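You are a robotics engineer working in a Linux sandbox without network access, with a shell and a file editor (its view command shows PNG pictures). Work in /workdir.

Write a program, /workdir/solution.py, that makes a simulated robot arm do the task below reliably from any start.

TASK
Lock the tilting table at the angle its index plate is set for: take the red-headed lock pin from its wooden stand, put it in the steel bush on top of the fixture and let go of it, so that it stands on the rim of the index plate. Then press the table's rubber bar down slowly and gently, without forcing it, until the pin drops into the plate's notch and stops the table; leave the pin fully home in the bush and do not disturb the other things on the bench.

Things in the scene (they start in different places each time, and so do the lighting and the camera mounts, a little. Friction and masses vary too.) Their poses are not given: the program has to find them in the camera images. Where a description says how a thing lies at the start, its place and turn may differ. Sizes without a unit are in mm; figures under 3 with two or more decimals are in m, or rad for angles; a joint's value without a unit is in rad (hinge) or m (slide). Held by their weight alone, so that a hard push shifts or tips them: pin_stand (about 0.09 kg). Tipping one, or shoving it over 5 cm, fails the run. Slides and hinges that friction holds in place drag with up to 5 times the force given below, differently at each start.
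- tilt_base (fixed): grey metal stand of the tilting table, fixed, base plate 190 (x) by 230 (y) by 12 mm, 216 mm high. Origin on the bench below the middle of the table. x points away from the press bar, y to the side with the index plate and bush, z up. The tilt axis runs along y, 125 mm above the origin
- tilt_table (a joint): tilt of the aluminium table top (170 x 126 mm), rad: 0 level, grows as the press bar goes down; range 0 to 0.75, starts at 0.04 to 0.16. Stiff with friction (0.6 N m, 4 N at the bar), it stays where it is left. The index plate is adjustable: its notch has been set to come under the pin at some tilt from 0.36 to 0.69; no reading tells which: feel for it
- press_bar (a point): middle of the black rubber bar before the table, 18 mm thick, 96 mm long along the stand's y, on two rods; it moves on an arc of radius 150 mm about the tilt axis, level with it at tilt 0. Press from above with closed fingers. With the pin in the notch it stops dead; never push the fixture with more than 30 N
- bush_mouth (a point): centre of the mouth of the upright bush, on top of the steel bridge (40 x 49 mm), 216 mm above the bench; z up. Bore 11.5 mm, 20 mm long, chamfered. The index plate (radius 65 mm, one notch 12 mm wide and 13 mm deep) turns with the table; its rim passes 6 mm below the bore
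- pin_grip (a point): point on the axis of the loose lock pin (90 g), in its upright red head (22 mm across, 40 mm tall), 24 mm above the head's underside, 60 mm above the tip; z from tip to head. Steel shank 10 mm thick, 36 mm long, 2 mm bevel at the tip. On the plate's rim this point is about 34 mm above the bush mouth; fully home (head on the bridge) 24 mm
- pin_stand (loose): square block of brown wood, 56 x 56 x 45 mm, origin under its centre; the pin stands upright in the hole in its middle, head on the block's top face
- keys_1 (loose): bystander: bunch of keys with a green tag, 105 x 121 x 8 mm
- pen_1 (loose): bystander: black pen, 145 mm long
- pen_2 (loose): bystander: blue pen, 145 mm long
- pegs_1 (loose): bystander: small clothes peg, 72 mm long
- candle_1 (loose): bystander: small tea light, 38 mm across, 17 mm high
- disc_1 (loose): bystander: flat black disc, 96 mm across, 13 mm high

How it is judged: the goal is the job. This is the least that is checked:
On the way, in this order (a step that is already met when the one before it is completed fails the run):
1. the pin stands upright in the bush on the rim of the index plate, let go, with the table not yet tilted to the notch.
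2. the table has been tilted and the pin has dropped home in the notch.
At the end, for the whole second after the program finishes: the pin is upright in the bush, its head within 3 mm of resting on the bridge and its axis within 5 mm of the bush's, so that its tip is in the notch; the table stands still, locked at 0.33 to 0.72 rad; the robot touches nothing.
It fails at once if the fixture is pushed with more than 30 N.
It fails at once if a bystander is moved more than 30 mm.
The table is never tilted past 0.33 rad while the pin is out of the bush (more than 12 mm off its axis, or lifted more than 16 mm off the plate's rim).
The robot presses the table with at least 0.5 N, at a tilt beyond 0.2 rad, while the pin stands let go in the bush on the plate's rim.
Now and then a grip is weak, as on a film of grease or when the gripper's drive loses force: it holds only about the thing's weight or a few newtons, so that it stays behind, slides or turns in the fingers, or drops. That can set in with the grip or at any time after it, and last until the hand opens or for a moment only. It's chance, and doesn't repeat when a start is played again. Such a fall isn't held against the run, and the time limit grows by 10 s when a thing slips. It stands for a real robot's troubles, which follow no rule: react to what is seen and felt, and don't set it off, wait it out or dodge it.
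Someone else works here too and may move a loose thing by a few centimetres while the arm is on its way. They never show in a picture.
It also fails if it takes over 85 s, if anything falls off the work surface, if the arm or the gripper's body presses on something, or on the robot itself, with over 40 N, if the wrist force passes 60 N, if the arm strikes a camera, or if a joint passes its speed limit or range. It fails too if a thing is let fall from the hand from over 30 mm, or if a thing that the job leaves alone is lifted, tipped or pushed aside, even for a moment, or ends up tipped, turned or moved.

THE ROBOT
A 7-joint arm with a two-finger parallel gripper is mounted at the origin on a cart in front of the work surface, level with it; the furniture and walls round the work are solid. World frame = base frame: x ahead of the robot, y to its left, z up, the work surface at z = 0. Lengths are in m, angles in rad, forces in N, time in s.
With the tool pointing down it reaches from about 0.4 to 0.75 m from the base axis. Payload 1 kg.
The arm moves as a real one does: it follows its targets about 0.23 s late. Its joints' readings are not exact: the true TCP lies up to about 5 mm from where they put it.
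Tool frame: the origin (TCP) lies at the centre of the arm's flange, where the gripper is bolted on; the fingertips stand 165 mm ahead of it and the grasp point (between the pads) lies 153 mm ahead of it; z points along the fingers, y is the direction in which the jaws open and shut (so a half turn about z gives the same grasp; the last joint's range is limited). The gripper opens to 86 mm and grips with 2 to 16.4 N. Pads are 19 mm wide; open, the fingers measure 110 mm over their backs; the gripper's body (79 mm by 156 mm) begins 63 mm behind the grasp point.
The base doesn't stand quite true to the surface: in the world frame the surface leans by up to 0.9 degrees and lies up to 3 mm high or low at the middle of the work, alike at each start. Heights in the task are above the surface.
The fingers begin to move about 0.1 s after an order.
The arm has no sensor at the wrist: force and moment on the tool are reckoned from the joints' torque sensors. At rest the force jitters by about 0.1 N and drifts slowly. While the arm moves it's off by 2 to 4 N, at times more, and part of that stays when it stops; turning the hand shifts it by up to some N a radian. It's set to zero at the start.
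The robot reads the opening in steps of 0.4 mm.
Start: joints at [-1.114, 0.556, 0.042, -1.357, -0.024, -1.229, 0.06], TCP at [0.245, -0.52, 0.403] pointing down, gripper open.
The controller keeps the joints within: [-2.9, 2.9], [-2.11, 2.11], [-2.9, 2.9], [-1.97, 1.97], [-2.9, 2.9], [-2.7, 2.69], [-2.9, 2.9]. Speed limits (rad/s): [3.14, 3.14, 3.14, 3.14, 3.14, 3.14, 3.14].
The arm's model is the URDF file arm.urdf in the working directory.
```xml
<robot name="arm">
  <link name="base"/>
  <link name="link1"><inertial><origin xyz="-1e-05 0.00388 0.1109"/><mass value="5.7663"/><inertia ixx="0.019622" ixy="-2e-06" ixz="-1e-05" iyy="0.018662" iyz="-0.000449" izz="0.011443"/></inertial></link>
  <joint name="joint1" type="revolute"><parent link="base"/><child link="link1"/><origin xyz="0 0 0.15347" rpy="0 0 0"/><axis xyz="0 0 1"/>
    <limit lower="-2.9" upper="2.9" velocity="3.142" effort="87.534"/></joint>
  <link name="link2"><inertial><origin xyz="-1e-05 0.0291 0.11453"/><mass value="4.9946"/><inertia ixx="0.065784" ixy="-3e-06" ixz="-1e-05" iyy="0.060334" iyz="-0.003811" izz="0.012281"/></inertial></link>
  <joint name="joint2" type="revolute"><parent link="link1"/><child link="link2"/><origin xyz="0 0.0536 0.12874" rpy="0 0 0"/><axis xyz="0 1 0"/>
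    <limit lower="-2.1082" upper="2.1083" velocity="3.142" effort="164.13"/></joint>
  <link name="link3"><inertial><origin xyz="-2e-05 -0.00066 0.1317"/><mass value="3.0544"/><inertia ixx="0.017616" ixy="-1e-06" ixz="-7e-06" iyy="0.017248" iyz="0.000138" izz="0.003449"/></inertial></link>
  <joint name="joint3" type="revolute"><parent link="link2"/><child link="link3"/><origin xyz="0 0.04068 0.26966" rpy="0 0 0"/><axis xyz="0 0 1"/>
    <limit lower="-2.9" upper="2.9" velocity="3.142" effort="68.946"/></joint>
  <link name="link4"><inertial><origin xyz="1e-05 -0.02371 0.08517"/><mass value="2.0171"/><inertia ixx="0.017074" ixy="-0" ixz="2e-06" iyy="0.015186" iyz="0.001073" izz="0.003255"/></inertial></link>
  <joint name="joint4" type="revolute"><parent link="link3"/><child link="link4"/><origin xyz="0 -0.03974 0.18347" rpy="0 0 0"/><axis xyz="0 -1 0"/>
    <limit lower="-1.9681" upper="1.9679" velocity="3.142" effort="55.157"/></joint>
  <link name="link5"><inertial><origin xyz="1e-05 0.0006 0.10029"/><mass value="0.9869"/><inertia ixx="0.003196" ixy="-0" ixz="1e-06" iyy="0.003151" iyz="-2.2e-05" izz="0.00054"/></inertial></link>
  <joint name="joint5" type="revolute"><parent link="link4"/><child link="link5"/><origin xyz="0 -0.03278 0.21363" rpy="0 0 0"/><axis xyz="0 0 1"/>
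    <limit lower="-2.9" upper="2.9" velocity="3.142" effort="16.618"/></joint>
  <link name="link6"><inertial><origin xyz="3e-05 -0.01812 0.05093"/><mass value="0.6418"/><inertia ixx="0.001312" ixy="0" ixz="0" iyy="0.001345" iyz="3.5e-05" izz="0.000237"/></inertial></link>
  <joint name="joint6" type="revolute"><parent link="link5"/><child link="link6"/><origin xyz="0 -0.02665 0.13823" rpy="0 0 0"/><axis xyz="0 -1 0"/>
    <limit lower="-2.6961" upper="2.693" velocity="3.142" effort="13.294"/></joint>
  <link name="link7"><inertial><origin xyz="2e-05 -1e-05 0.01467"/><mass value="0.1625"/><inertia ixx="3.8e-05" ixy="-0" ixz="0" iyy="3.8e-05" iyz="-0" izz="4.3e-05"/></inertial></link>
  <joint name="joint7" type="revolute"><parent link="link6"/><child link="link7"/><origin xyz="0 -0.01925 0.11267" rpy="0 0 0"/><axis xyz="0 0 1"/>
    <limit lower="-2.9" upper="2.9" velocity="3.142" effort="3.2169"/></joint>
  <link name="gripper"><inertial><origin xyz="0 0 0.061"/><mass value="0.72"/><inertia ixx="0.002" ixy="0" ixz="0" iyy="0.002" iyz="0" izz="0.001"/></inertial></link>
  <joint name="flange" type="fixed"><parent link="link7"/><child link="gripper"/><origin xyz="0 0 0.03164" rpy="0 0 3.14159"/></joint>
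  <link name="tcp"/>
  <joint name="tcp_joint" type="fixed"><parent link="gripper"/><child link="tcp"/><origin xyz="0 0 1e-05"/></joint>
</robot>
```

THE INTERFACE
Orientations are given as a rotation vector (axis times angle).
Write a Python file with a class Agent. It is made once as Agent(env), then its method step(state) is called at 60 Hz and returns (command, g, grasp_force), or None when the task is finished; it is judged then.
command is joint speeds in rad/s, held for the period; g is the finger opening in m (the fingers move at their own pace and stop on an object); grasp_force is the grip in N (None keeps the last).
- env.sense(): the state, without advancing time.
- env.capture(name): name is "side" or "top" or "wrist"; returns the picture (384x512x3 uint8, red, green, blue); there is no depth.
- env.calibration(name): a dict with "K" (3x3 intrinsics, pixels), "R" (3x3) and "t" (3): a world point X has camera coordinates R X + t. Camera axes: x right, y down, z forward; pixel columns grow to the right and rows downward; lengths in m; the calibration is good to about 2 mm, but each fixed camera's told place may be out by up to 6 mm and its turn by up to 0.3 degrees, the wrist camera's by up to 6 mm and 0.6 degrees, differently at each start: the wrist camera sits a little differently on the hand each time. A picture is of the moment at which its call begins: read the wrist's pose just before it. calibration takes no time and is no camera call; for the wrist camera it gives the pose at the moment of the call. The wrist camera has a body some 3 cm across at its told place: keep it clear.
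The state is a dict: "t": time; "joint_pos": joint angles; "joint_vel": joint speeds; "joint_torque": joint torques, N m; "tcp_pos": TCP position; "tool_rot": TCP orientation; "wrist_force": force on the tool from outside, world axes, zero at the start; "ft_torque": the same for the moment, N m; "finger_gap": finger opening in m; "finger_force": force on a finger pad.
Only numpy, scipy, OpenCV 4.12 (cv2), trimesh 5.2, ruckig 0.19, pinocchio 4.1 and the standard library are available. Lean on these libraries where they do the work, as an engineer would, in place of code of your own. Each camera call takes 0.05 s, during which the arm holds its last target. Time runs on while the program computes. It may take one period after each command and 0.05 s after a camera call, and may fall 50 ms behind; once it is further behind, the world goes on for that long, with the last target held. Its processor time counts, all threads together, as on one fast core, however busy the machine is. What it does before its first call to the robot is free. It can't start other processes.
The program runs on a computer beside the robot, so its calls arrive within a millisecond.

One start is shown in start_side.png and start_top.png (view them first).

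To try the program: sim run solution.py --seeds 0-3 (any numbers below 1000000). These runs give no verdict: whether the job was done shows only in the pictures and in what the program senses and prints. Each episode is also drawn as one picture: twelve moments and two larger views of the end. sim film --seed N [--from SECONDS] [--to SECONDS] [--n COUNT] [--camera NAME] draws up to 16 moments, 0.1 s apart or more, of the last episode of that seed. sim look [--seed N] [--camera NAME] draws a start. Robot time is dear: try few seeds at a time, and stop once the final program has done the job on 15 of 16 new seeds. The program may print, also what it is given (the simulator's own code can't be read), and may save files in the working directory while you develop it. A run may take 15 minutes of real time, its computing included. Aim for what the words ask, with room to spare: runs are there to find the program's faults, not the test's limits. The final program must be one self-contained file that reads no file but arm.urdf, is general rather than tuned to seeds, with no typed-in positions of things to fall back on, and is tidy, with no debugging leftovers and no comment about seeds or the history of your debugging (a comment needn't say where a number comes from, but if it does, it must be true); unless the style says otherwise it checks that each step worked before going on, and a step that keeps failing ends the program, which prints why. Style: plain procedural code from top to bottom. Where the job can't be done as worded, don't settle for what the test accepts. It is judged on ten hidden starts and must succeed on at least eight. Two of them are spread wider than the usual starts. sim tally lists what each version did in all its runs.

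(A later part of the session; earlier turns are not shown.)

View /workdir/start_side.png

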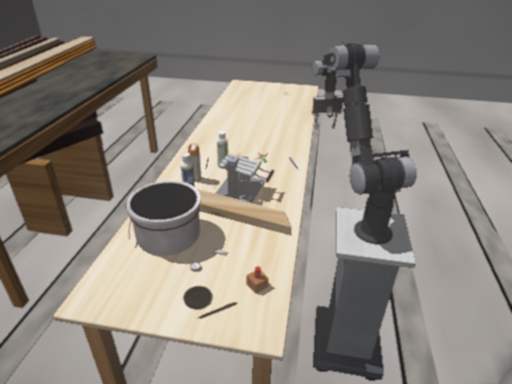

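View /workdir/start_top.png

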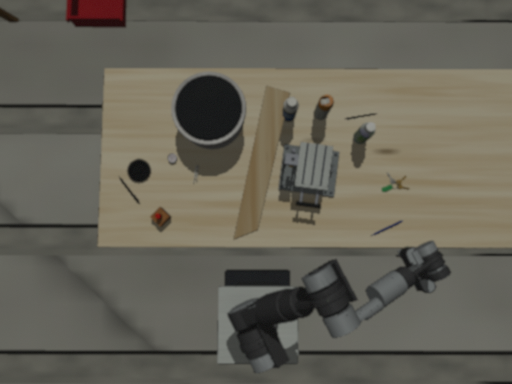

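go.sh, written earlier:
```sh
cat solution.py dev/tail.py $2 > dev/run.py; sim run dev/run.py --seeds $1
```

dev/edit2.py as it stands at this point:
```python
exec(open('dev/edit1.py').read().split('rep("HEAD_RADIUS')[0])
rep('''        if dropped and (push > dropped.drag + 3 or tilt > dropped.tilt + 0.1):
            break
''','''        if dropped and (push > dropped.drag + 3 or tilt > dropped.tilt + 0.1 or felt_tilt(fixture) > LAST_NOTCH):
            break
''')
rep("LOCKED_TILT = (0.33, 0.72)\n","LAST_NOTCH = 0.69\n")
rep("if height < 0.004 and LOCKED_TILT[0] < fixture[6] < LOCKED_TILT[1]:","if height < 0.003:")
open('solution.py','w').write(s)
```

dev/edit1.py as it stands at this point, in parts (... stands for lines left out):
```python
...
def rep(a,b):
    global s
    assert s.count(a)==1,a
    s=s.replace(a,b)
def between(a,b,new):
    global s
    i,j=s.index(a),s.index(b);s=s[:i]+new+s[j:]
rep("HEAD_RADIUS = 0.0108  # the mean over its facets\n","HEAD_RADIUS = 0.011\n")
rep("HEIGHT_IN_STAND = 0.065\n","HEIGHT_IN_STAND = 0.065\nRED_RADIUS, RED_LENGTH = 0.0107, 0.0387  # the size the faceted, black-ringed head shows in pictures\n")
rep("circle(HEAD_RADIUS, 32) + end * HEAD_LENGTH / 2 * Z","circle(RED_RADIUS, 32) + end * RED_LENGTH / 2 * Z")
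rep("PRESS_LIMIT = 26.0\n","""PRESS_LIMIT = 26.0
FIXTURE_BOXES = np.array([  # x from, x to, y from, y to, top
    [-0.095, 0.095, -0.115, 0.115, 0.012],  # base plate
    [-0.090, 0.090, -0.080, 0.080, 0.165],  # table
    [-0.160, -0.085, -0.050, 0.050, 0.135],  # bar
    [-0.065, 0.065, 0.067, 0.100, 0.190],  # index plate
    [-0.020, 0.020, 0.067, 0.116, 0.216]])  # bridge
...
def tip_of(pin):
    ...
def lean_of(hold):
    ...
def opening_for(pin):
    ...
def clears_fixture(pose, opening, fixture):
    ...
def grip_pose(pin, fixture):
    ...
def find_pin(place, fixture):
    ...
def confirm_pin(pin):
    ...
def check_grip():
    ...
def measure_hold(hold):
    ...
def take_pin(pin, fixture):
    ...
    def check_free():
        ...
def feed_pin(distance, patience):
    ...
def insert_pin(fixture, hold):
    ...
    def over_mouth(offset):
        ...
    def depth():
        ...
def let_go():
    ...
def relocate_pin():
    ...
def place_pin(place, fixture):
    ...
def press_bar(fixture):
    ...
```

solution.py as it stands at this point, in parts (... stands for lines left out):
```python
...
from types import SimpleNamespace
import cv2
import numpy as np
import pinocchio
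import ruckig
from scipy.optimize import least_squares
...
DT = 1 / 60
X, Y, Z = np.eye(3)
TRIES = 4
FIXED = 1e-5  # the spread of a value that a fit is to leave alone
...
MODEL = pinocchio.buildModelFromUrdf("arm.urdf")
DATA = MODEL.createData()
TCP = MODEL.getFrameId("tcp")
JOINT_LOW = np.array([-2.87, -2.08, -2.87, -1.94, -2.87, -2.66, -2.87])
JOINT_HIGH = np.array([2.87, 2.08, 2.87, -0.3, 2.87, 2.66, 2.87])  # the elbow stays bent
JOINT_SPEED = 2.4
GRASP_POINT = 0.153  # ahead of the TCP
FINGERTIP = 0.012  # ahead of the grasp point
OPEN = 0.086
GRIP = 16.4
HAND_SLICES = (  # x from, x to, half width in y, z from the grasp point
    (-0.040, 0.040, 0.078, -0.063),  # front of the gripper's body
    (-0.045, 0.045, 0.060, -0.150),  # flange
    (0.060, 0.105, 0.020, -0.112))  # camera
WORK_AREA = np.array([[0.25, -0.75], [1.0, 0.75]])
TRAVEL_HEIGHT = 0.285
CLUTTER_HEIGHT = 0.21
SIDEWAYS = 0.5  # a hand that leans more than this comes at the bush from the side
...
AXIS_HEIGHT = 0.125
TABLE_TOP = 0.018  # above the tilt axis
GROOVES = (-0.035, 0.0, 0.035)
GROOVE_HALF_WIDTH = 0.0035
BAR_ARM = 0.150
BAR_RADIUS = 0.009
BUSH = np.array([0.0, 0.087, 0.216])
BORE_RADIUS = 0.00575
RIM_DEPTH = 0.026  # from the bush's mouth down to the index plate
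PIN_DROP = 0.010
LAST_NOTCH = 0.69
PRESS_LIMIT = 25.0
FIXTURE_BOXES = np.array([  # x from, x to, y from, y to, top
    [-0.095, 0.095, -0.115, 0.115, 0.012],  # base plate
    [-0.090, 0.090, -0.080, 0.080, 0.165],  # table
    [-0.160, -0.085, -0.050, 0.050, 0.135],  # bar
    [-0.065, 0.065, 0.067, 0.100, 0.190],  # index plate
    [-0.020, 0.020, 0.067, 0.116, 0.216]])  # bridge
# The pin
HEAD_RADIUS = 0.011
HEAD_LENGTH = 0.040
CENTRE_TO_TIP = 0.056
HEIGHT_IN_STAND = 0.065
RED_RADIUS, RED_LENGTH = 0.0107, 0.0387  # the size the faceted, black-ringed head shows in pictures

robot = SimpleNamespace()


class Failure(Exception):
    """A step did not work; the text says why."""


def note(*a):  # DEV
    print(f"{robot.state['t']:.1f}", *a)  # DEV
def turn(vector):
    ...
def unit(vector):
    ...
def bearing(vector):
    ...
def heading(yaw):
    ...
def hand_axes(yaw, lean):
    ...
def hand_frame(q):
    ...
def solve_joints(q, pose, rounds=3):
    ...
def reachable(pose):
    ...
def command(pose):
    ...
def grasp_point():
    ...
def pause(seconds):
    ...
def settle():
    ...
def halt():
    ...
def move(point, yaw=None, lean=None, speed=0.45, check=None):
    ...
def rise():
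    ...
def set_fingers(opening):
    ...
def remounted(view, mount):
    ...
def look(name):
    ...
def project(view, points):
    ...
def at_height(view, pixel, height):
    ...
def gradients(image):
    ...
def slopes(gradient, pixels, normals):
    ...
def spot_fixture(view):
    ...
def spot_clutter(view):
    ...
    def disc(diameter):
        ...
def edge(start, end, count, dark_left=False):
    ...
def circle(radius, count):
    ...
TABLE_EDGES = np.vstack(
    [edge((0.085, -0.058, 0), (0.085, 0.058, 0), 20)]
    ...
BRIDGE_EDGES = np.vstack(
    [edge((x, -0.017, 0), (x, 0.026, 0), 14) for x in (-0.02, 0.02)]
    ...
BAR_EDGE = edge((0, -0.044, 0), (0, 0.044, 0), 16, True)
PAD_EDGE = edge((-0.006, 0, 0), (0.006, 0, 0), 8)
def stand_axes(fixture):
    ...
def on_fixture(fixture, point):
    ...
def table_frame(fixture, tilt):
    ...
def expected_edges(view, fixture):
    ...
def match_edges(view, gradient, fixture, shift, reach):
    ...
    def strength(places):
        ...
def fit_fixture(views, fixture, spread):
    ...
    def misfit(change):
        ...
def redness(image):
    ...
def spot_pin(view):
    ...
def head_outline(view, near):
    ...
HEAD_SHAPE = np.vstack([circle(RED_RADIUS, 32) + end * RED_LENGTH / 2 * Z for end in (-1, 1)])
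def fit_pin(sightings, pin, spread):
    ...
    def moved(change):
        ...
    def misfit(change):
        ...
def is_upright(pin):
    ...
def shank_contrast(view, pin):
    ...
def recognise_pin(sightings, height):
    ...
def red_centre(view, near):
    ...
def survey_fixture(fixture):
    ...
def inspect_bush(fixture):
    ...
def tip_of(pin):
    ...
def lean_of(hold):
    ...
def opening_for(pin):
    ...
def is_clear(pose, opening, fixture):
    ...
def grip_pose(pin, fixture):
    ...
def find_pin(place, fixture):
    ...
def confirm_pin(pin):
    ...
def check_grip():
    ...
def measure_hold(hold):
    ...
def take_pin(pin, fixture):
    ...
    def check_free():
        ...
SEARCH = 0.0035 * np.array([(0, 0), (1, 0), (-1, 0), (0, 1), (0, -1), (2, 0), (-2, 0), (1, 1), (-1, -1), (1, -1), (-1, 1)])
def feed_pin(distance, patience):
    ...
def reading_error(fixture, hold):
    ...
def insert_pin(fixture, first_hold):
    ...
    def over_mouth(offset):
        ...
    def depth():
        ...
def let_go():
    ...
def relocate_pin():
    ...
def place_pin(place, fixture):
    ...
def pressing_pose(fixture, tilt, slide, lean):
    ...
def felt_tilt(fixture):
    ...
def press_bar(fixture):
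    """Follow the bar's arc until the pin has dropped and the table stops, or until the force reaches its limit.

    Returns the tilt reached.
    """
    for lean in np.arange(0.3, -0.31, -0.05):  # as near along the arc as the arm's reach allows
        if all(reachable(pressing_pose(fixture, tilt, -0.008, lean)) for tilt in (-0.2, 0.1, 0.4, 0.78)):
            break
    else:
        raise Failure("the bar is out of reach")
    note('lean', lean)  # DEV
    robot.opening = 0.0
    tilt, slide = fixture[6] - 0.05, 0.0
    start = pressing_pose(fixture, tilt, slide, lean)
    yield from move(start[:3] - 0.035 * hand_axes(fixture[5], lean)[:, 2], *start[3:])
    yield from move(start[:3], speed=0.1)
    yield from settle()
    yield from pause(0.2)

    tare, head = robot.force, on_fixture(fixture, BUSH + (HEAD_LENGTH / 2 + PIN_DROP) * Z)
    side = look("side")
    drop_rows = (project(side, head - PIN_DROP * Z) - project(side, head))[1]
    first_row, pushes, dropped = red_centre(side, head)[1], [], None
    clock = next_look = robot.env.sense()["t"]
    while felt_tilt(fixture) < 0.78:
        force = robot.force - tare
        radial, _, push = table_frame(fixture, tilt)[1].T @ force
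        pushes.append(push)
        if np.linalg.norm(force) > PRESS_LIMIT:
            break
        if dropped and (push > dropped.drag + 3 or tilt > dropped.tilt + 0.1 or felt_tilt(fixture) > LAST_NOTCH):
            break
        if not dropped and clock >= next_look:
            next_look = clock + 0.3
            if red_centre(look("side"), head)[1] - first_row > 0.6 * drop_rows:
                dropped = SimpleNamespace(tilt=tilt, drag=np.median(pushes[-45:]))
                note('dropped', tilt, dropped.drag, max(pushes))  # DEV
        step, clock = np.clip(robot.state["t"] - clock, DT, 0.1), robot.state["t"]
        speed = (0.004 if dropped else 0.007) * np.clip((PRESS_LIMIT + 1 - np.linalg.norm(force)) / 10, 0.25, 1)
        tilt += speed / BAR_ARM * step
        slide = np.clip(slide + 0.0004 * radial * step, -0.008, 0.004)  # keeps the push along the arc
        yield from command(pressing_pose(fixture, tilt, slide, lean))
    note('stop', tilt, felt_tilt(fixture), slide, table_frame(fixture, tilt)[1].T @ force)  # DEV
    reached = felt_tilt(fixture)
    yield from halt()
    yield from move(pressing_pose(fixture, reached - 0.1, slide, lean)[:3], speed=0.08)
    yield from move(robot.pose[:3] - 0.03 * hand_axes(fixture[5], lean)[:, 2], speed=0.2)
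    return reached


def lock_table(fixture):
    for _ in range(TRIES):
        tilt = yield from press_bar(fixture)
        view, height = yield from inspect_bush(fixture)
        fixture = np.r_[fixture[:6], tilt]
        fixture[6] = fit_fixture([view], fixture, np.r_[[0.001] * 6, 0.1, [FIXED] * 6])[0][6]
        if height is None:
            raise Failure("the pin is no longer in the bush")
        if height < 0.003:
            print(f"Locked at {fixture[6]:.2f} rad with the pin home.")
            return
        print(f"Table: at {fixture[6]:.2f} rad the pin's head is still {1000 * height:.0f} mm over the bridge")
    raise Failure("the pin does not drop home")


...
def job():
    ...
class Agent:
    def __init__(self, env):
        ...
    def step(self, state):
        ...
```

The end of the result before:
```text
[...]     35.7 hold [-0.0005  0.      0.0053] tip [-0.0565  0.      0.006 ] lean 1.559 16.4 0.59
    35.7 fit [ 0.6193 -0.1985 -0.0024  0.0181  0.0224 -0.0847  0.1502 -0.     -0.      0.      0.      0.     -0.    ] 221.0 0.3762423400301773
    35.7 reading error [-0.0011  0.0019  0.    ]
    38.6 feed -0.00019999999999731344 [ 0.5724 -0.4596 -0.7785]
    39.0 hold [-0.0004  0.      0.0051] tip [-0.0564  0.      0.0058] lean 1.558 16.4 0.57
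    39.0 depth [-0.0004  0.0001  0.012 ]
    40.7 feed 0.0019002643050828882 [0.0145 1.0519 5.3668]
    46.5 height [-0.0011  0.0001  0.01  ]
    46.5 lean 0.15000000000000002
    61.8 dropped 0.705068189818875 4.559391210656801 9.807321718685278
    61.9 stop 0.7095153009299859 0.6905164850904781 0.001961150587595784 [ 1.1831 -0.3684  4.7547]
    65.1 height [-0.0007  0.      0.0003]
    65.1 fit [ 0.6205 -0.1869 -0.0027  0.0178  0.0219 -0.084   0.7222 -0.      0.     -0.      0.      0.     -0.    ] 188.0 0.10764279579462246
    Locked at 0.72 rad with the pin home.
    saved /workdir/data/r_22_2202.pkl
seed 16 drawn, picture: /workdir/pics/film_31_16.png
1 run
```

```bash
cd /workdir; cat > dev/t13.py <<'E'
import sys,glob,pickle
sys.path.insert(0,'.')
import solution as S,numpy as np,cv2
from types import SimpleNamespace as N
np.set_printoptions(precision=2,suppress=True,linewidth=200)
ims=[]
for k in (20,22,14,9,8,7,6,5):
    L,P=pickle.load(open(glob.glob(f'data/r_{k}_*')[0],'rb'))
    W=[N(**v) for n,t,v in P if n=='wrist'];Sd=[N(**v) for n,t,v in P if n=='side']
    ims.append(cv2.resize(W[-1].image[10:130,30:190],None,fx=3,fy=3,interpolation=cv2.INTER_CUBIC))
cv2.imwrite('pics/a.png',np.vstack([np.hstack(ims[:4]),np.hstack(ims[4:])])[:,:,::-1])
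E
python3 dev/t13.py; sim film --seed 14 --from 65.5 --to 66.9 --n 2 --camera wrist
```

View /workdir/pics/a.png

```text
picture: /workdir/pics/part_0_14.png
```

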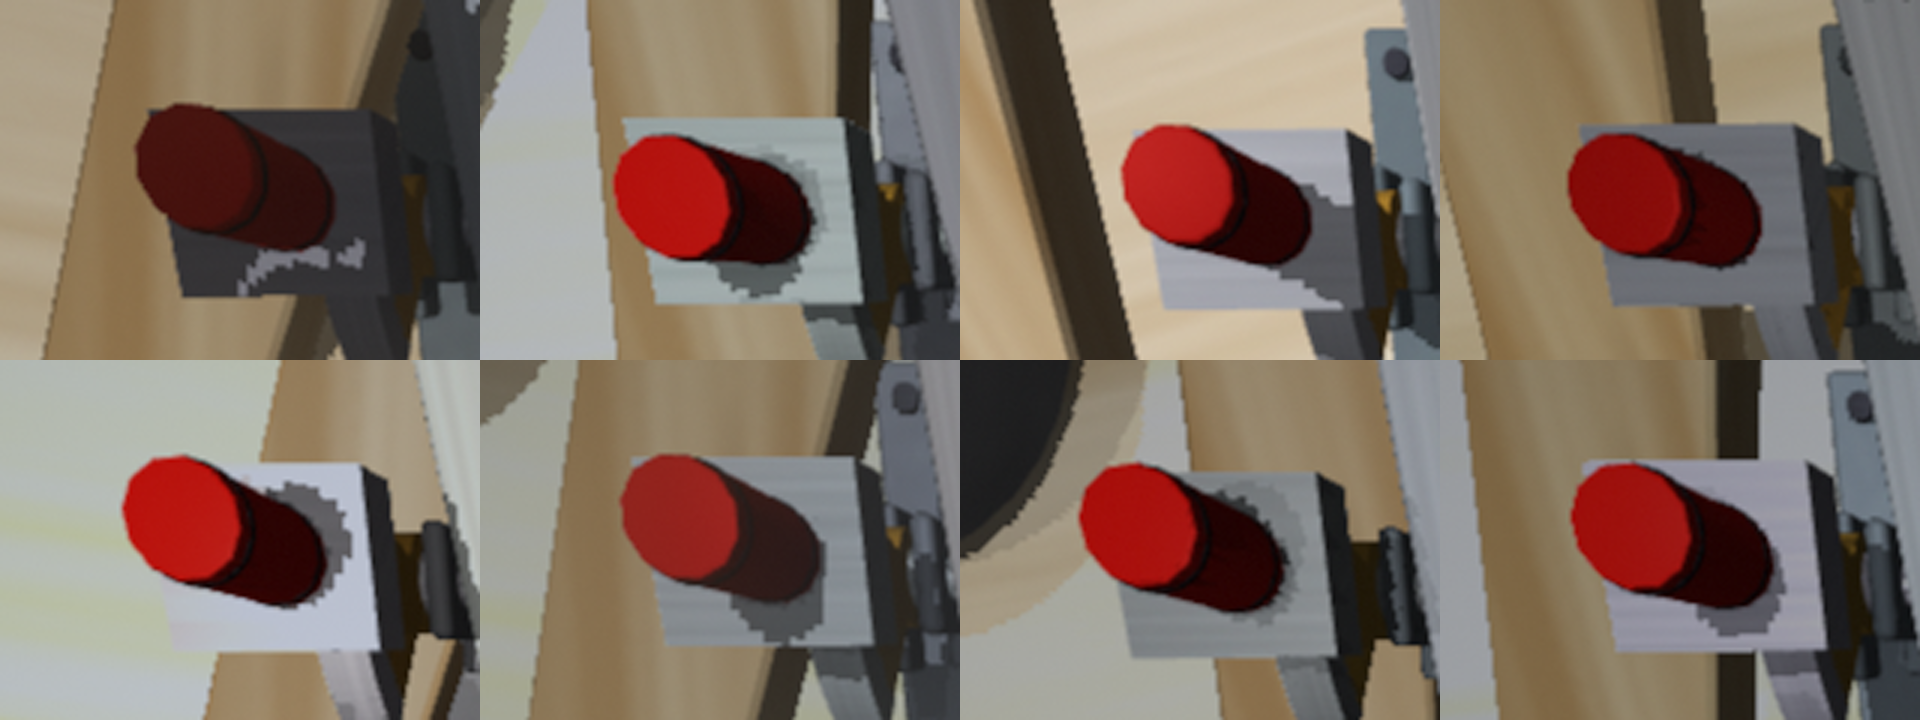

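```bash
cd /workdir; cat > dev/edit7.py <<'E'
exec(open('dev/edit1.py').read().split('rep("HEAD_RADIUS')[0])
rep("if height < 0.003:","if height < PIN_DROP / 2:")
rep("next_look = clock + 0.3","next_look = clock + 0.2")
open('solution.py','w').write(s)
E
python3 dev/edit7.py
cat > dev/d.py <<'E'
def red_centre(v, n): return np.full(2, np.nan)
_gp = grip_pose
def grip_pose(p, f):
    q = _gp(p, f); q[4] = 0.2; q[3] += 0.6; return q
E
sh dev/go.sh 17 dev/d.py | grep -v " head "; grep -v "# DEV" solution.py | sed -n '395,760p'
```

```text
seed 17: ran (48.28 s, 0.66 s of it while the program computed)
  peaks (forces smoothed over 0.04 s; joint_speed as a share of its limit): {'wrist_N': 26.4, 'joint_speed': 0.59}
  printed:
    0.0 spot pin 0.37274453043937683 (164, 212)
    0.0 spot [ 4.3205  0.56   -0.256  -0.1047]
    6.4 fit [ 0.5663 -0.2542 -0.0033  0.0204  0.0128 -0.0737  0.0847 -0.0044  0.002   0.0056 -0.0008  0.0044  0.0027] 204.33333333333334 0.19233560350261353
    14.9 hold [ 0.0011  0.     -0.0011] tip [-0.0111  0.      0.0536] lean 0.219 16.4 0.55
    15.8 hold [ 0.0015  0.     -0.0015] tip [-0.0106  0.      0.0532] lean 0.218 16.4 0.53
    18.7 hold [ 0.0016  0.     -0.0015] tip [-0.0104  0.      0.0532] lean 0.216 16.4 0.62
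    20.1 hold [ 0.0016  0.     -0.0014] tip [-0.0104  0.      0.0533] lean 0.216 16.4 0.51
    22.3 feed -0.0001999999999980906 [-0.2975 -0.3372  0.0749]
    22.7 hold [ 0.0015  0.     -0.0013] tip [-0.0106  0.      0.0534] lean 0.218 16.4 0.54
    22.7 depth [ 0.0001 -0.0002  0.0122]
    24.4 feed -2.9451010428616087e-05 [-0.8059  0.3525  4.5289]
    27.6 height [ 0.0005 -0.0002  0.0101]
    27.6 lean 0.10000000000000003
    43.6 stop 0.6621673262509106 0.632824030068653 -0.0018476894079901467 [ 5.5951  3.5574 24.2437]
    46.7 height [ 0.0017 -0.0001  0.0011]
    46.7 fit [ 0.5663 -0.2541 -0.0034  0.0201  0.0126 -0.073   0.632   0.      0.      0.      0.      0.     -0.    ] 182.0 0.14549596817719002
    Locked at 0.63 rad with the pin home.
    saved /workdir/data/r_23_2277.pkl
seed 17 drawn, picture: /workdir/pics/film_32_17.png
1 run
               if 1.5 < cv2.contourArea(patch) / radius ** 2 < 30]
    if not patches:
        raise Failure("the pin is not to be seen in the wrist picture")
    border = min(patches, key=lambda patch: np.linalg.norm(patch.mean(0) - project(view, near)))
    along = np.roll(border, 3, 0) - np.roll(border, -3, 0)
    normals = np.c_[along[:, 1], -along[:, 0]] / np.maximum(np.linalg.norm(along, axis=1), 1)[:, None]
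    steps = np.arange(-1.5, 2.5, 0.25)
    fall = slopes(gradients(view.image), border[:, None] + steps[:, None] * normals[:, None], normals) @ [-1, 2, -1]
    weight = np.maximum(fall, 0.01) ** 2
    hull = cv2.convexHull(np.float32(border + (weight @ steps / weight.sum(1))[:, None] * normals))[:, 0]
    loop = np.vstack([hull, hull[:1]])
    run = np.r_[0, np.cumsum(np.linalg.norm(np.diff(loop, axis=0), axis=1))]
    return np.column_stack([np.interp(np.linspace(0, run[-1], 80, endpoint=False), run, c) for c in loop.T])


HEAD_SHAPE = np.vstack([circle(RED_RADIUS, 32) + end * RED_LENGTH / 2 * Z for end in (-1, 1)])


def fit_pin(sightings, pin, spread):
    """Fit the head to (view, outline) pairs; spread is how far it may be out along its x, y, z and about its x, y.

    Returns the pin and the remaining error in pixels.
    """
    def moved(change):
        shift = change * spread
        return pin[0] + pin[1] @ shift[:3], pin[1] @ turn([shift[3], shift[4], 0])

    def misfit(change):
        centre, axes = moved(change)
        errors = []
        for view, outline in sightings:
            corners = project(view, HEAD_SHAPE @ axes.T + centre)
            hull = corners[cv2.convexHull(np.float32(corners), returnPoints=False)[:, 0]]
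            sides = np.roll(hull, -1, 0) - hull
            normals = np.c_[sides[:, 1], -sides[:, 0]] / np.linalg.norm(sides, axis=1)[:, None]
            errors.append((outline @ normals.T - (hull * normals).sum(1)).max(1))
        return np.concatenate(errors + [change])

    result = least_squares(misfit, np.zeros(5), loss="soft_l1", f_scale=0.5, max_nfev=30)
    return moved(result.x), np.percentile(abs(result.fun[:-5]), 80)


def is_upright(pin):
    return pin[1][2, 2] > np.cos(0.2)


def shank_contrast(view, pin):
    """How clearly the picture shows something as wide as the shank at the pin's tip end."""
    centre, axes = pin
    spine = centre - np.linspace(HEAD_LENGTH / 2 + 0.005, CENTRE_TO_TIP - 0.004, 12)[:, None] * axes[:, 2]
    across = unit(np.cross(axes[:, 2], centre - view.eye))
    pixels = project(view, spine[:, None] + np.linspace(-0.009, 0.009, 19)[:, None] * across)
    profile = np.median(cv2.remap(np.log(view.image + np.float32(15)), np.float32(pixels), None, cv2.INTER_LINEAR), 0)
    return min(np.linalg.norm(profile[5:14] - profile[side], axis=1).mean() for side in (1, -2))


def recognise_pin(sightings, height):
    """Fit the pin upright, lying flat and propped up, and return the plainest that fits, with its error."""
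    view, outline = sightings[-1]
    middle = outline.mean(0)
    centre = at_height(view, middle, height)
    long_way = np.linalg.svd(outline - middle, full_matrices=False)[2][0]
    axis = unit(at_height(view, middle + long_way, height) - centre)
    upright = fit_pin(sightings, (centre, np.eye(3)), [0.02, 0.02, 0.05, 0.02, 0.02])
    flat = fit_pin(sightings, (centre, np.column_stack([Z, np.cross(axis, Z), axis])), [0.05, 0.02, 0.02, 0.5, FIXED])
    if is_upright(upright[0]) and upright[1] < flat[1] + 0.2:
        return upright
    propped = fit_pin(sightings, flat[0], [0.05, 0.02, 0.02, 0.5, 0.1])
    (centre, axes), error = propped if propped[1] < flat[1] - 0.3 else flat
    return max([(centre, axes), (centre, axes * [1, -1, -1])], key=lambda pin: shank_contrast(view, pin)), error


def red_centre(view, near):
    """The pixel at the middle of the red patch near a point in a fixed camera's picture; NaN if there is none."""
    u, v = np.maximum(project(view, near).astype(int) - 13, 0)
    moments = cv2.moments(np.maximum(redness(view.image[v:v + 27, u:u + 27]) - 0.1, 0))
    if moments["m00"] < 1:
        return np.full(2, np.nan)
    return np.array([u + moments["m10"] / moments["m00"], v + moments["m01"] / moments["m00"]])


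# ---------------------------------------------------------------- step 1: survey the fixture

def survey_fixture(fixture):
    """Look at the fixture with the hand turned three ways, which tells the camera's mount from the fixture's pose."""
    for attempt in range(1, TRIES + 1):
        views = []
        for x, y, swing in ((-0.04, 0.05, -1.3), (-0.10, 0.0, 0.0), (-0.04, 0.0, 1.3)):
            yield from move(on_fixture(fixture, [x, y, TRAVEL_HEIGHT + 0.01 * (attempt - 1)]), fixture[5] + swing, 0.0)
            yield from settle()
            if not views:
                robot.target = robot.state["joint_pos"].copy()  # the first reading was of an arm not yet at rest
            views.append(look("wrist"))
        try:
            spread = [0.02, 0.02, 0.005, 0.01, 0.01, 0.05, 0.05] + [0.004] * 3 + [0.007] * 3
            fixture, robot.mount = fit_fixture(views, fixture, np.array(spread))
            return fixture
        except Failure as why:
            print("Survey:", why)
    raise Failure("the fixture could not be measured")


def inspect_bush(fixture):
    """Go to where the camera sees bush and table.

    Returns the view and the height of the pin's head over the bridge, which is None unless the pin stands in the bush.
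    """
    yield from rise()
    robot.opening = OPEN
    yield from move(on_fixture(fixture, [-0.10, 0, TRAVEL_HEIGHT]), fixture[5], 0.0)
    yield from settle()
    view = look("wrist")
    home, axes = on_fixture(fixture, BUSH + HEAD_LENGTH / 2 * Z), stand_axes(fixture)
    try:
        pin, error = fit_pin([(view, head_outline(view, home))], (home, axes), [0.0005, 0.0005, 0.02, 0.03, 0.03])
    except Failure:
        return view, None
    x, y, height = axes.T @ (pin[0] - home)
    in_bush = error < 2 and is_upright(pin) and np.hypot(x, y) < 0.007 and -0.005 < height < PIN_DROP + 0.005
    return view, height if in_bush else None


# ---------------------------------------------------------------- step 2: take the pin

def tip_of(pin):
    return pin[0] - CENTRE_TO_TIP * pin[1][:, 2]


def lean_of(hold):
    """The lean of the hand that stands the held pin upright."""
    return np.arctan2(hold[1][0, 2], -hold[1][2, 2])


def opening_for(pin):
    return OPEN if is_upright(pin) else 0.038


def is_clear(pose, opening, fixture):
    """Whether the fingers, the gripper's body and the camera all stay over or beside the fixture and the clutter."""
    hand = np.array([[x, y, z] for back, front, side, z in ((-0.01, 0.01, opening / 2 + 0.012, FINGERTIP), *HAND_SLICES)
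                     for x in np.linspace(back, front, 4) for y in np.linspace(-side, side, 7)])
    hand = hand @ hand_axes(*pose[3:]).T + pose[:3]
    low = hand[hand[:, 2] < CLUTTER_HEIGHT] * [1, 1, 0] + CLUTTER_HEIGHT * Z
    u, v = np.clip(project(robot.top, low), 0, np.array(robot.clutter.shape[::-1]) - 1).astype(int).T
    x, y, z = ((hand - fixture[:3]) @ stand_axes(fixture)).T[:, :, None]
    x0, x1, y0, y1, top = FIXTURE_BOXES.T
    return not robot.clutter[v, u].any() and not np.any((x > x0) & (x < x1) & (y > y0) & (y < y1) & (z < top))


def grip_pose(pin, fixture):
    """The first clear and reachable one of the ways to grip the head.

    An upright pin is gripped from above, leaning if that is needed to reach the bush with it.
    A lying one is gripped across, from above or with the hand leaning towards the head's end.
    """
    centre, axes = pin
    outward = bearing(centre)
    if is_upright(pin):
        above_bush = on_fixture(fixture, BUSH + (CENTRE_TO_TIP + 0.025) * Z)
        lean = next((a for a in (0.0, 0.1, 0.2) if reachable(np.r_[above_bush, bearing(above_bush), a])), 0.3)
        poses = [np.r_[centre, outward + swing, lean] for swing in (0.0, 0.6, -0.6, 1.2, -1.2, 1.8, -1.8)]
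    else:
        swing = (bearing(axes[:, 2]) - outward + np.pi / 2) % np.pi - np.pi / 2
        yaws = outward + np.clip([swing, swing - np.copysign(np.pi, swing)], -2.75, 2.75)
        raised = centre + 0.005 * Z  # keeps the fingertips off what the pin lies on
        poses = [np.r_[raised, yaw, -lean * np.sign(heading(yaw) @ axes[:, 2])]
                 for lean in (0.0, 0.35, 0.65) for yaw in yaws]
    for pose in poses:
        if is_clear(pose, opening_for(pin), fixture) and reachable(pose):
            return pose
    raise Failure("there is no room to grip the pin where it is")


def find_pin(place, fixture):
    """Look at the pin from high up and from nearer by, until both pictures show it in the same place."""
    for _ in range(TRIES):
        yaw = bearing(place)
        yield from rise()
        yield from move(np.r_[place[:2], TRAVEL_HEIGHT] - 0.05 * heading(yaw), yaw, 0.0)
        yield from settle()
        view = look("wrist")
        far = view, head_outline(view, place)
        pin, _ = recognise_pin([far], place[2])
        pose = grip_pose(pin, fixture)
        if not is_upright(pin):
            yield from move(np.r_[pose[:2], TRAVEL_HEIGHT], *pose[3:])
        yield from move(np.r_[pose[:2], min(pose[2] + 0.10, TRAVEL_HEIGHT + 0.03)], *pose[3:])
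        yield from settle()
        view = look("wrist")
        near = view, head_outline(view, pin[0])
        place = at_height(view, near[1].mean(0), pin[0][2])
        pin, error = recognise_pin([far, near], place[2])
        if error < 1.5:
            return pin
    raise Failure("the pictures of the pin do not agree")


def confirm_pin(pin):
    """See that the pin is still where it was, and return it as it looks from here."""
    view = look("wrist")
    keep_height = np.where(abs(pin[1][2]) > 0.7, 0.001, 0.02)
    seen, error = fit_pin([(view, head_outline(view, pin[0]))], pin, np.r_[keep_height, 0.005, 0.005])
    if error > 3 or np.linalg.norm(seen[0] - pin[0]) > 0.006:
        raise Failure("the pin has been moved")
    return seen


def check_grip():
    if abs(robot.state["finger_gap"] - 2 * HEAD_RADIUS) > 0.004:
        raise Failure("the pin's head is not between the fingers")


def measure_hold(hold):
    """Where the pin is in the hand now. Between the pads it can only slide and pitch."""
    check_grip()
    view = look("wrist")
    pin = view.point + view.axes @ hold[0], view.axes @ hold[1]
    (centre, axes), error = fit_pin([(view, head_outline(view, pin[0]))], pin, [0.003, FIXED, 0.01, FIXED, 0.01])
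    if error > 3:
        raise Failure("the pin cannot be made out in the hand")
    hold = view.axes.T @ (centre - view.point), view.axes.T @ axes
    return hold


def take_pin(pin, fixture):
    """Grip the pin's head, lift it a little and see that it came along. Returns the hold."""
    def check_free():
        if (robot.force - tare)[2] > 8:
            raise Failure("the hand met something on its way down to the pin")

    robot.opening = opening_for(pin)
    pose = grip_pose(pin, fixture)
    yield from move(pose[:3] + 0.045 * Z, *pose[3:])
    yield from settle()
    offset, pin, tare = pose[:3] - pin[0], confirm_pin(pin), robot.force
    yield from move(pin[0] + offset + 0.004 * Z, speed=0.06, check=check_free)
    yield from settle()
    pin = confirm_pin(pin)
    yield from move(pin[0] + offset, speed=0.03, check=check_free)
    yield from set_fingers(0.0)

    point, axes = hand_frame(robot.state["joint_pos"])
    axis = axes.T @ pin[1][:, 2]
    gripped = measure_hold((axes.T @ (pin[0] - point) * [1, 0, 1], turn(np.arctan2(axis[0], axis[2]) * Y)))
    yield from move(point + 0.025 * Z, speed=0.1, check=check_grip)
    yield from settle()
    hold = measure_hold(gripped)
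    if np.linalg.norm(tip_of(hold) - tip_of(gripped)) > 0.004:
        yield from move(point + max((axes @ (gripped[0] - hold[0]))[2], 0) * Z, speed=0.05)
        yield from settle()
        raise Failure("the pin slid in the fingers and has been set down again")
    return hold


# ---------------------------------------------------------------- step 3: put the pin in the bush

SEARCH = 0.0035 * np.array([(0, 0), (1, 0), (-1, 0), (0, 1), (0, -1), (2, 0), (-2, 0), (1, 1), (-1, -1), (1, -1), (-1, 1)])


def feed_pin(distance, patience):
    """Lower the pin by a distance, giving way sideways, until it has been held up for patience seconds."""
    yield from pause(0.1)
    tare, end, held_up = robot.force, robot.pose[2] - distance, 0.0
    while robot.pose[2] > end and held_up < patience:
        force = robot.force - tare
        sideways = force * [1, 1, 0]
        sideways *= max(0, 1 - 0.8 / max(np.linalg.norm(sideways), 1e-6))
        down = 0.012 * np.clip((6 - force[2]) / 5, -0.3, 1)
        held_up = held_up + DT if force[2] > 3.5 else 0.0
        yield from command(robot.pose + DT * np.r_[0.0012 * sideways - down * Z, 0, 0])
        check_grip()
    if held_up >= patience:
        yield from halt()
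    yield from pause(0.4)


def reading_error(fixture, hold):
    """How far, in plan, the top camera sees the held pin from where the joint readings put it, next to the fixture."""
    shift = fit_fixture([robot.top], fixture, np.r_[0.02, 0.02, [FIXED] * 11])[0][:3] - fixture[:3]
    view = look("top")
    head = view.point + view.axes @ hold[0] + shift + 0.008 * Z  # the head's upper part shows best
    error = at_height(view, red_centre(view, head), head[2]) - head
    return error if np.linalg.norm(error) < 0.015 else np.zeros(3)


def insert_pin(fixture, first_hold):
    """Carry the pin to the bush, measuring its hold on the way, and feed it in down to the index plate."""
    def over_mouth(offset):
        return mouth + offset - hand_axes(yaw, lean) @ tip_of(hold)

    def depth():
        return (over_mouth(np.zeros(3)) - grasp_point())[2]

    mouth, hold, lean = on_fixture(fixture, BUSH), first_hold, lean_of(first_hold)
    approach = bearing(mouth) - 1.2
    beside = -0.08 * heading(approach)
    if abs(lean) < SIDEWAYS:
        yaw = bearing(mouth)
        yield from move(robot.pose[:3] + 0.05 * Z, check=check_grip)
    else:
        yaw = approach if lean > 0 else approach + np.pi
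        yield from move(np.r_[robot.pose[:2], TRAVEL_HEIGHT], check=check_grip)
        yield from move(over_mouth(beside + 0.02 * Z), yaw, 0.0, check=check_grip)
    yield from move(over_mouth(beside + 0.02 * Z), yaw, lean, check=check_grip)
    yield from pause(0.2)
    hold = measure_hold(first_hold)
    lean = lean_of(hold)
    if depth() > -0.012:
        yield from move(over_mouth(beside + 0.015 * Z), yaw, lean, 0.1, check_grip)
    yield from move(over_mouth(0.015 * Z), yaw, lean, 0.2, check_grip)
    yield from settle()
    hold, clearance = measure_hold(first_hold), 0.005
    if abs(lean) > SIDEWAYS:  # the readings err differently here than they did in the survey
        mouth, clearance = mouth - reading_error(fixture, hold), 0.012

    for along, across in SEARCH:
        offset = along * heading(yaw) + across * heading(yaw + np.pi / 2)
        yield from move(over_mouth(offset + clearance * Z), speed=0.05, check=check_grip)
        yield from pause(0.3)
        yield from feed_pin(clearance + 0.012, 0.7)
        hold = measure_hold(first_hold)
        if depth() > 0.008:
            break
        mouth, clearance = mouth - min(depth(), 0) * Z, 0.004
        yield from move(robot.pose[:3] + (depth() + clearance) * Z, speed=0.05, check=check_grip)
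    else:
        raise Failure("the pin does not find the bush")
    yield from feed_pin(RIM_DEPTH + 0.004 - depth(), 0.1)


def let_go():
    """Open the fingers and draw the hand back."""
    yield from halt()
    yield from set_fingers(max(robot.opening, 0.04))
    yield from move(robot.pose[:3] - 0.036 * hand_axes(*robot.pose[3:])[:, 2], speed=0.2)


def relocate_pin():
    """Find the pin in the top picture again, moving the arm out of the way if it hides it."""
    try:
        return spot_pin(look("top"))
    except Failure:
        yield from rise()
        yield from move(robot.start[:3], *robot.start[3:])
        yield from settle()
        return spot_pin(look("top"))


def place_pin(place, fixture):
    """Get the pin to stand in the bush, fetching it again from wherever it is if it stays behind or drops."""
    for _ in range(TRIES):
        pin = yield from find_pin(place, fixture)
        try:
            hold = yield from take_pin(pin, fixture)
        except Failure as why:
            print("Taking the pin:", why)
            yield from let_go()
            place = pin[0]
            continue
        try:
            yield from insert_pin(fixture, hold)
        except Failure as why:
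            print("Inserting the pin:", why)
            yield from pause(0.5)
            if robot.state["finger_gap"] > 0.005:
                raise Failure("the pin is still in the hand and cannot be put in the bush") from why
```

```bash
cd /workdir; cat > dev/edit8.py <<'E'
exec(open('dev/edit1.py').read().split('rep("HEAD_RADIUS')[0])
rep('''        poses = [np.r_[centre, outward + swing, lean] for swing in (0.0, 0.6, -0.6, 1.2, -1.2, 1.8, -1.8)]
''','''        poses = [np.r_[centre, outward + swing, a]
                 for a in (lean, 0.3) for swing in (0.0, 0.6, -0.6, 1.2, -1.2, 1.8, -1.8, 2.5, -2.5)]
''')
rep("np.arange(0.3, -0.31, -0.05)","np.linspace(0.3, -0.2, 11)")
rep('''tip_of(gripped)) > 0.004:''','''tip_of(gripped)) > 0.004 or robot.state["finger_force"] < GRIP / 2:''')
rep("the pin slid in the fingers and has been set down again","the grip did not hold well, so the pin has been set down again")
rep('''SEARCH = 0.0035 * np.array([(0, 0), (1, 0), (-1, 0), (0, 1), (0, -1), (2, 0), (-2, 0), (1, 1), (-1, -1), (1, -1), (-1, 1)])


''','')
rep("\nrobot = SimpleNamespace()\n",'''
# Where to try for the bush, along and across the hand's heading
SEARCH = 0.0035 * np.array([(0, 0), (1, 0), (-1, 0), (0, 1), (0, -1), (2, 0), (-2, 0),
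                            (1, 1), (-1, -1), (1, -1), (-1, 1)])

robot = SimpleNamespace()  # latest state, current targets and what is known of the cameras
''')
rep('''    hand = np.array([[x, y, z] for back, front, side, z in ((-0.01, 0.01, opening / 2 + 0.012, FINGERTIP), *HAND_SLICES)
''','''    fingers = -0.01, 0.01, opening / 2 + 0.012, FINGERTIP
    hand = np.array([[x, y, z] for back, front, side, z in (fingers, *HAND_SLICES)
''')
open('dev/noted.py','w').write(s)
import re
s=''.join(l for l in s.splitlines(True) if '# DEV' not in l)
s=re.sub(r'\n{4,}','\n\n\n',s)
rep('''    hold = view.axes.T @ (centre - view.point), view.axes.T @ axes
    return hold
''','''    return view.axes.T @ (centre - view.point), view.axes.T @ axes
''')
open('solution.py','w').write(s)
E
python3 dev/edit8.py; awk 'length>120' solution.py; grep -n "note(\|DEV" solution.py; wc -l solution.py; sed -n 1,100p solution.py; sed -n '/step 4/,$p' solution.py; sim run solution.py --seeds 100-107
```

```text
877 solution.py
"""Put the lock pin in the bush of the tilting table, then press the table down until it locks.

1. The top camera gives the rough places of the pin and the fixture.
2. Three wrist pictures are fitted to the fixture's edges. This gives the fixture's pose and the wrist camera's mount.
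3. The pin is found by the outline of its red head, gripped, measured in the hand and felt into the bush.
4. The closed fingers follow the bar's arc until the side camera sees the pin drop and the table is felt to stop.

Whatever takes time is a generator that yields one command per period. Units are m, rad, N and s.
A hand pose is (x, y, z of the grasp point, yaw, lean); a fixture is (x, y, z, roll, pitch, yaw, tilt of the table);
a pin is (centre of the head, axes with z from tip to head), and a hold is a pin in the hand's frame.
"""
from types import SimpleNamespace

import cv2
import numpy as np
import pinocchio
import ruckig
from scipy.optimize import least_squares

cv2.setNumThreads(1)

DT = 1 / 60
X, Y, Z = np.eye(3)
TRIES = 4
FIXED = 1e-5  # the spread of a value that a fit is to leave alone

# The robot
MODEL = pinocchio.buildModelFromUrdf("arm.urdf")
DATA = MODEL.createData()
TCP = MODEL.getFrameId("tcp")
JOINT_LOW = np.array([-2.87, -2.08, -2.87, -1.94, -2.87, -2.66, -2.87])
JOINT_HIGH = np.array([2.87, 2.08, 2.87, -0.3, 2.87, 2.66, 2.87])  # the elbow stays bent
JOINT_SPEED = 2.4
GRASP_POINT = 0.153  # ahead of the TCP
FINGERTIP = 0.012  # ahead of the grasp point
OPEN = 0.086
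GRIP = 16.4
HAND_SLICES = (  # x from, x to, half width in y, z from the grasp point
    (-0.040, 0.040, 0.078, -0.063),  # front of the gripper's body
    (-0.045, 0.045, 0.060, -0.150),  # flange
    (0.060, 0.105, 0.020, -0.112))  # camera
WORK_AREA = np.array([[0.25, -0.75], [1.0, 0.75]])
TRAVEL_HEIGHT = 0.285
CLUTTER_HEIGHT = 0.21
SIDEWAYS = 0.5  # a hand that leans more than this comes at the bush from the side

# The fixture
AXIS_HEIGHT = 0.125
TABLE_TOP = 0.018  # above the tilt axis
GROOVES = (-0.035, 0.0, 0.035)
GROOVE_HALF_WIDTH = 0.0035
BAR_ARM = 0.150
BAR_RADIUS = 0.009
BUSH = np.array([0.0, 0.087, 0.216])
BORE_RADIUS = 0.00575
RIM_DEPTH = 0.026  # from the bush's mouth down to the index plate
PIN_DROP = 0.010
LAST_NOTCH = 0.69
PRESS_LIMIT = 25.0
FIXTURE_BOXES = np.array([  # x from, x to, y from, y to, top
    [-0.095, 0.095, -0.115, 0.115, 0.012],  # base plate
    [-0.090, 0.090, -0.080, 0.080, 0.165],  # table
    [-0.160, -0.085, -0.050, 0.050, 0.135],  # bar
    [-0.065, 0.065, 0.067, 0.100, 0.190],  # index plate
    [-0.020, 0.020, 0.067, 0.116, 0.216]])  # bridge

# The pin
HEAD_RADIUS = 0.011
HEAD_LENGTH = 0.040
CENTRE_TO_TIP = 0.056
HEIGHT_IN_STAND = 0.065
RED_RADIUS, RED_LENGTH = 0.0107, 0.0387  # the size the faceted, black-ringed head shows in pictures

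# Where to try for the bush, along and across the hand's heading
SEARCH = 0.0035 * np.array([(0, 0), (1, 0), (-1, 0), (0, 1), (0, -1), (2, 0), (-2, 0),
                            (1, 1), (-1, -1), (1, -1), (-1, 1)])

robot = SimpleNamespace()  # latest state, current targets and what is known of the cameras


class Failure(Exception):
    """A step did not work; the text says why."""


# ---------------------------------------------------------------- geometry

def turn(vector):
    return pinocchio.exp3(np.asarray(vector, float))


def unit(vector):
    return vector / np.linalg.norm(vector)


def bearing(vector):
    return np.arctan2(vector[1], vector[0])


def heading(yaw):
    return np.array([np.cos(yaw), np.sin(yaw), 0.0])
# ---------------------------------------------------------------- step 4: press the table down

def pressing_pose(fixture, tilt, slide, lean):
    """The hand pose with the closed fingertips on the bar at a tilt, slid towards the tilt axis by slide."""
    hinge, table = table_frame(fixture, tilt)
    fingers = hand_axes(fixture[5], lean)[:, 2]
    return np.r_[hinge - (BAR_ARM - slide) * table[:, 0] - (BAR_RADIUS + FINGERTIP) * fingers, fixture[5], lean]


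def felt_tilt(fixture):
    """The table's tilt, supposing that the bar touches the fingertips."""
    point, axes = hand_frame(robot.state["joint_pos"])
    hinge, level = table_frame(fixture, 0.0)
    bar = level.T @ (point + (BAR_RADIUS + FINGERTIP) * axes[:, 2] - hinge)
    return np.arctan2(-bar[2], -bar[0])


def press_bar(fixture):
    """Follow the bar's arc until the pin has dropped and the table stops, or until the force reaches its limit.

    Returns the tilt reached.
    """
    for lean in np.linspace(0.3, -0.2, 11):  # as near along the arc as the arm's reach allows
        if all(reachable(pressing_pose(fixture, tilt, -0.008, lean)) for tilt in (-0.2, 0.1, 0.4, 0.78)):
            break
    else:
        raise Failure("the bar is out of reach")
    robot.opening = 0.0
    tilt, slide = fixture[6] - 0.05, 0.0
    start = pressing_pose(fixture, tilt, slide, lean)
    yield from move(start[:3] - 0.035 * hand_axes(fixture[5], lean)[:, 2], *start[3:])
    yield from move(start[:3], speed=0.1)
    yield from settle()
    yield from pause(0.2)

    tare, head = robot.force, on_fixture(fixture, BUSH + (HEAD_LENGTH / 2 + PIN_DROP) * Z)
    side = look("side")
    drop_rows = (project(side, head - PIN_DROP * Z) - project(side, head))[1]
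    first_row, pushes, dropped = red_centre(side, head)[1], [], None
    clock = next_look = robot.env.sense()["t"]
    while felt_tilt(fixture) < 0.78:
        force = robot.force - tare
        radial, _, push = table_frame(fixture, tilt)[1].T @ force
        pushes.append(push)
        if np.linalg.norm(force) > PRESS_LIMIT:
            break
        if dropped and (push > dropped.drag + 3 or tilt > dropped.tilt + 0.1 or felt_tilt(fixture) > LAST_NOTCH):
            break
        if not dropped and clock >= next_look:
            next_look = clock + 0.2
            if red_centre(look("side"), head)[1] - first_row > 0.6 * drop_rows:
                dropped = SimpleNamespace(tilt=tilt, drag=np.median(pushes[-45:]))
        step, clock = np.clip(robot.state["t"] - clock, DT, 0.1), robot.state["t"]
        speed = (0.004 if dropped else 0.007) * np.clip((PRESS_LIMIT + 1 - np.linalg.norm(force)) / 10, 0.25, 1)
        tilt += speed / BAR_ARM * step
        slide = np.clip(slide + 0.0004 * radial * step, -0.008, 0.004)  # keeps the push along the arc
        yield from command(pressing_pose(fixture, tilt, slide, lean))
    reached = felt_tilt(fixture)
    yield from halt()
    yield from move(pressing_pose(fixture, reached - 0.1, slide, lean)[:3], speed=0.08)
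    yield from move(robot.pose[:3] - 0.03 * hand_axes(fixture[5], lean)[:, 2], speed=0.2)
    return reached


def lock_table(fixture):
    for _ in range(TRIES):
        tilt = yield from press_bar(fixture)
        view, height = yield from inspect_bush(fixture)
        fixture = np.r_[fixture[:6], tilt]
        fixture[6] = fit_fixture([view], fixture, np.r_[[0.001] * 6, 0.1, [FIXED] * 6])[0][6]
        if height is None:
            raise Failure("the pin is no longer in the bush")
        if height < PIN_DROP / 2:
            print(f"Locked at {fixture[6]:.2f} rad with the pin home.")
            return
        print(f"Table: at {fixture[6]:.2f} rad the pin's head is still {1000 * height:.0f} mm over the bridge")
    raise Failure("the pin does not drop home")


# ---------------------------------------------------------------- the job

def job():
    robot.top = look("top")
    robot.clutter = spot_clutter(robot.top)
    place = spot_pin(robot.top)
    fixture = yield from survey_fixture(spot_fixture(robot.top))
    yield from place_pin(place, fixture)
    yield from lock_table(fixture)


class Agent:
    def __init__(self, env):
        robot.env, robot.state = env, env.sense()
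        robot.target = robot.state["joint_pos"].copy()
        point, axes = hand_frame(robot.target)
        robot.pose = robot.start = np.r_[point, bearing(axes[:, 0]), np.arcsin(axes[2, 0])]
        robot.opening, robot.force, robot.mount = OPEN, np.zeros(3), np.zeros(6)
        self.job, self.started = job(), False

    def step(self, state):
        try:
            order = self.job.send(state if self.started else None)
        except StopIteration:
            return None
        except Failure as why:
            print("Stopped:", why)
            return None
        self.started = True
        return order
seed 100: ran (43.66 s, 0.59 s of it while the program computed)
  peaks (forces smoothed over 0.04 s; joint_speed as a share of its limit): {'wrist_N': 10.56, 'joint_speed': 0.57}
  printed:
    Locked at 0.56 rad with the pin home.
seed 101: ran (43.07 s, 0.62 s of it while the program computed)
  peaks (forces smoothed over 0.04 s; joint_speed as a share of its limit): {'wrist_N': 10.94, 'joint_speed': 0.58}
  printed:
    Locked at 0.48 rad with the pin home.
seed 102: ran (44.05 s, 0.58 s of it while the program computed)
  peaks (forces smoothed over 0.04 s; joint_speed as a share of its limit): {'wrist_N': 12.35, 'joint_speed': 0.58}
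  printed:
    Locked at 0.60 rad with the pin home.
seed 103: ran (56.4 s, 0.6 s of it while the program computed)
  peaks (forces smoothed over 0.04 s; joint_speed as a share of its limit): {'wrist_N': 10.5, 'joint_speed': 0.6}
  printed:
    Taking the pin: the grip did not hold well, so the pin has been set down again
    Locked at 0.71 rad with the pin home.
seed 104: ran (46.08 s, 0.65 s of it while the program computed)
  peaks (forces smoothed over 0.04 s; joint_speed as a share of its limit): {'wrist_N': 10.74, 'joint_speed': 0.57}
  printed:
    Locked at 0.50 rad with the pin home.
seed 105: ran (47.68 s, 0.62 s of it while the program computed)
  peaks (forces smoothed over 0.04 s; joint_speed as a share of its limit): {'wrist_N': 12.19, 'joint_speed': 0.58}
  printed:
    Locked at 0.69 rad with the pin home.
seed 106: ran (32.53 s, 0.47 s of it while the program computed)
  peaks (forces smoothed over 0.04 s; joint_speed as a share of its limit): {'wrist_N': 2.29, 'joint_speed': 0.58}
  printed:
    Taking the pin: the pin has been moved
    Taking the pin: the pin has been moved
    Taking the pin: the pin has been moved
    Taking the pin: the pin has been moved
    Stopped: the pin could not be put in the bush
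seed 107: ran (48.58 s, 0.6 s of it while the program computed)
  peaks (forces smoothed over 0.04 s; joint_speed as a share of its limit): {'wrist_N': 10.94, 'joint_speed': 0.59}
  printed:
    Locked at 0.71 rad with the pin home.
seed 100 drawn, picture: /workdir/pics/film_40_100.png
seed 101 drawn, picture: /workdir/pics/film_40_101.png
seed 102 drawn, picture: /workdir/pics/film_40_102.png
seed 103 drawn, picture: /workdir/pics/film_40_103.png
seed 104 drawn, picture: /workdir/pics/film_40_104.png
seed 105 drawn, picture: /workdir/pics/film_40_105.png
seed 106 drawn, picture: /workdir/pics/film_40_106.png
seed 107 drawn, picture: /workdir/pics/film_40_107.png
8 run
```

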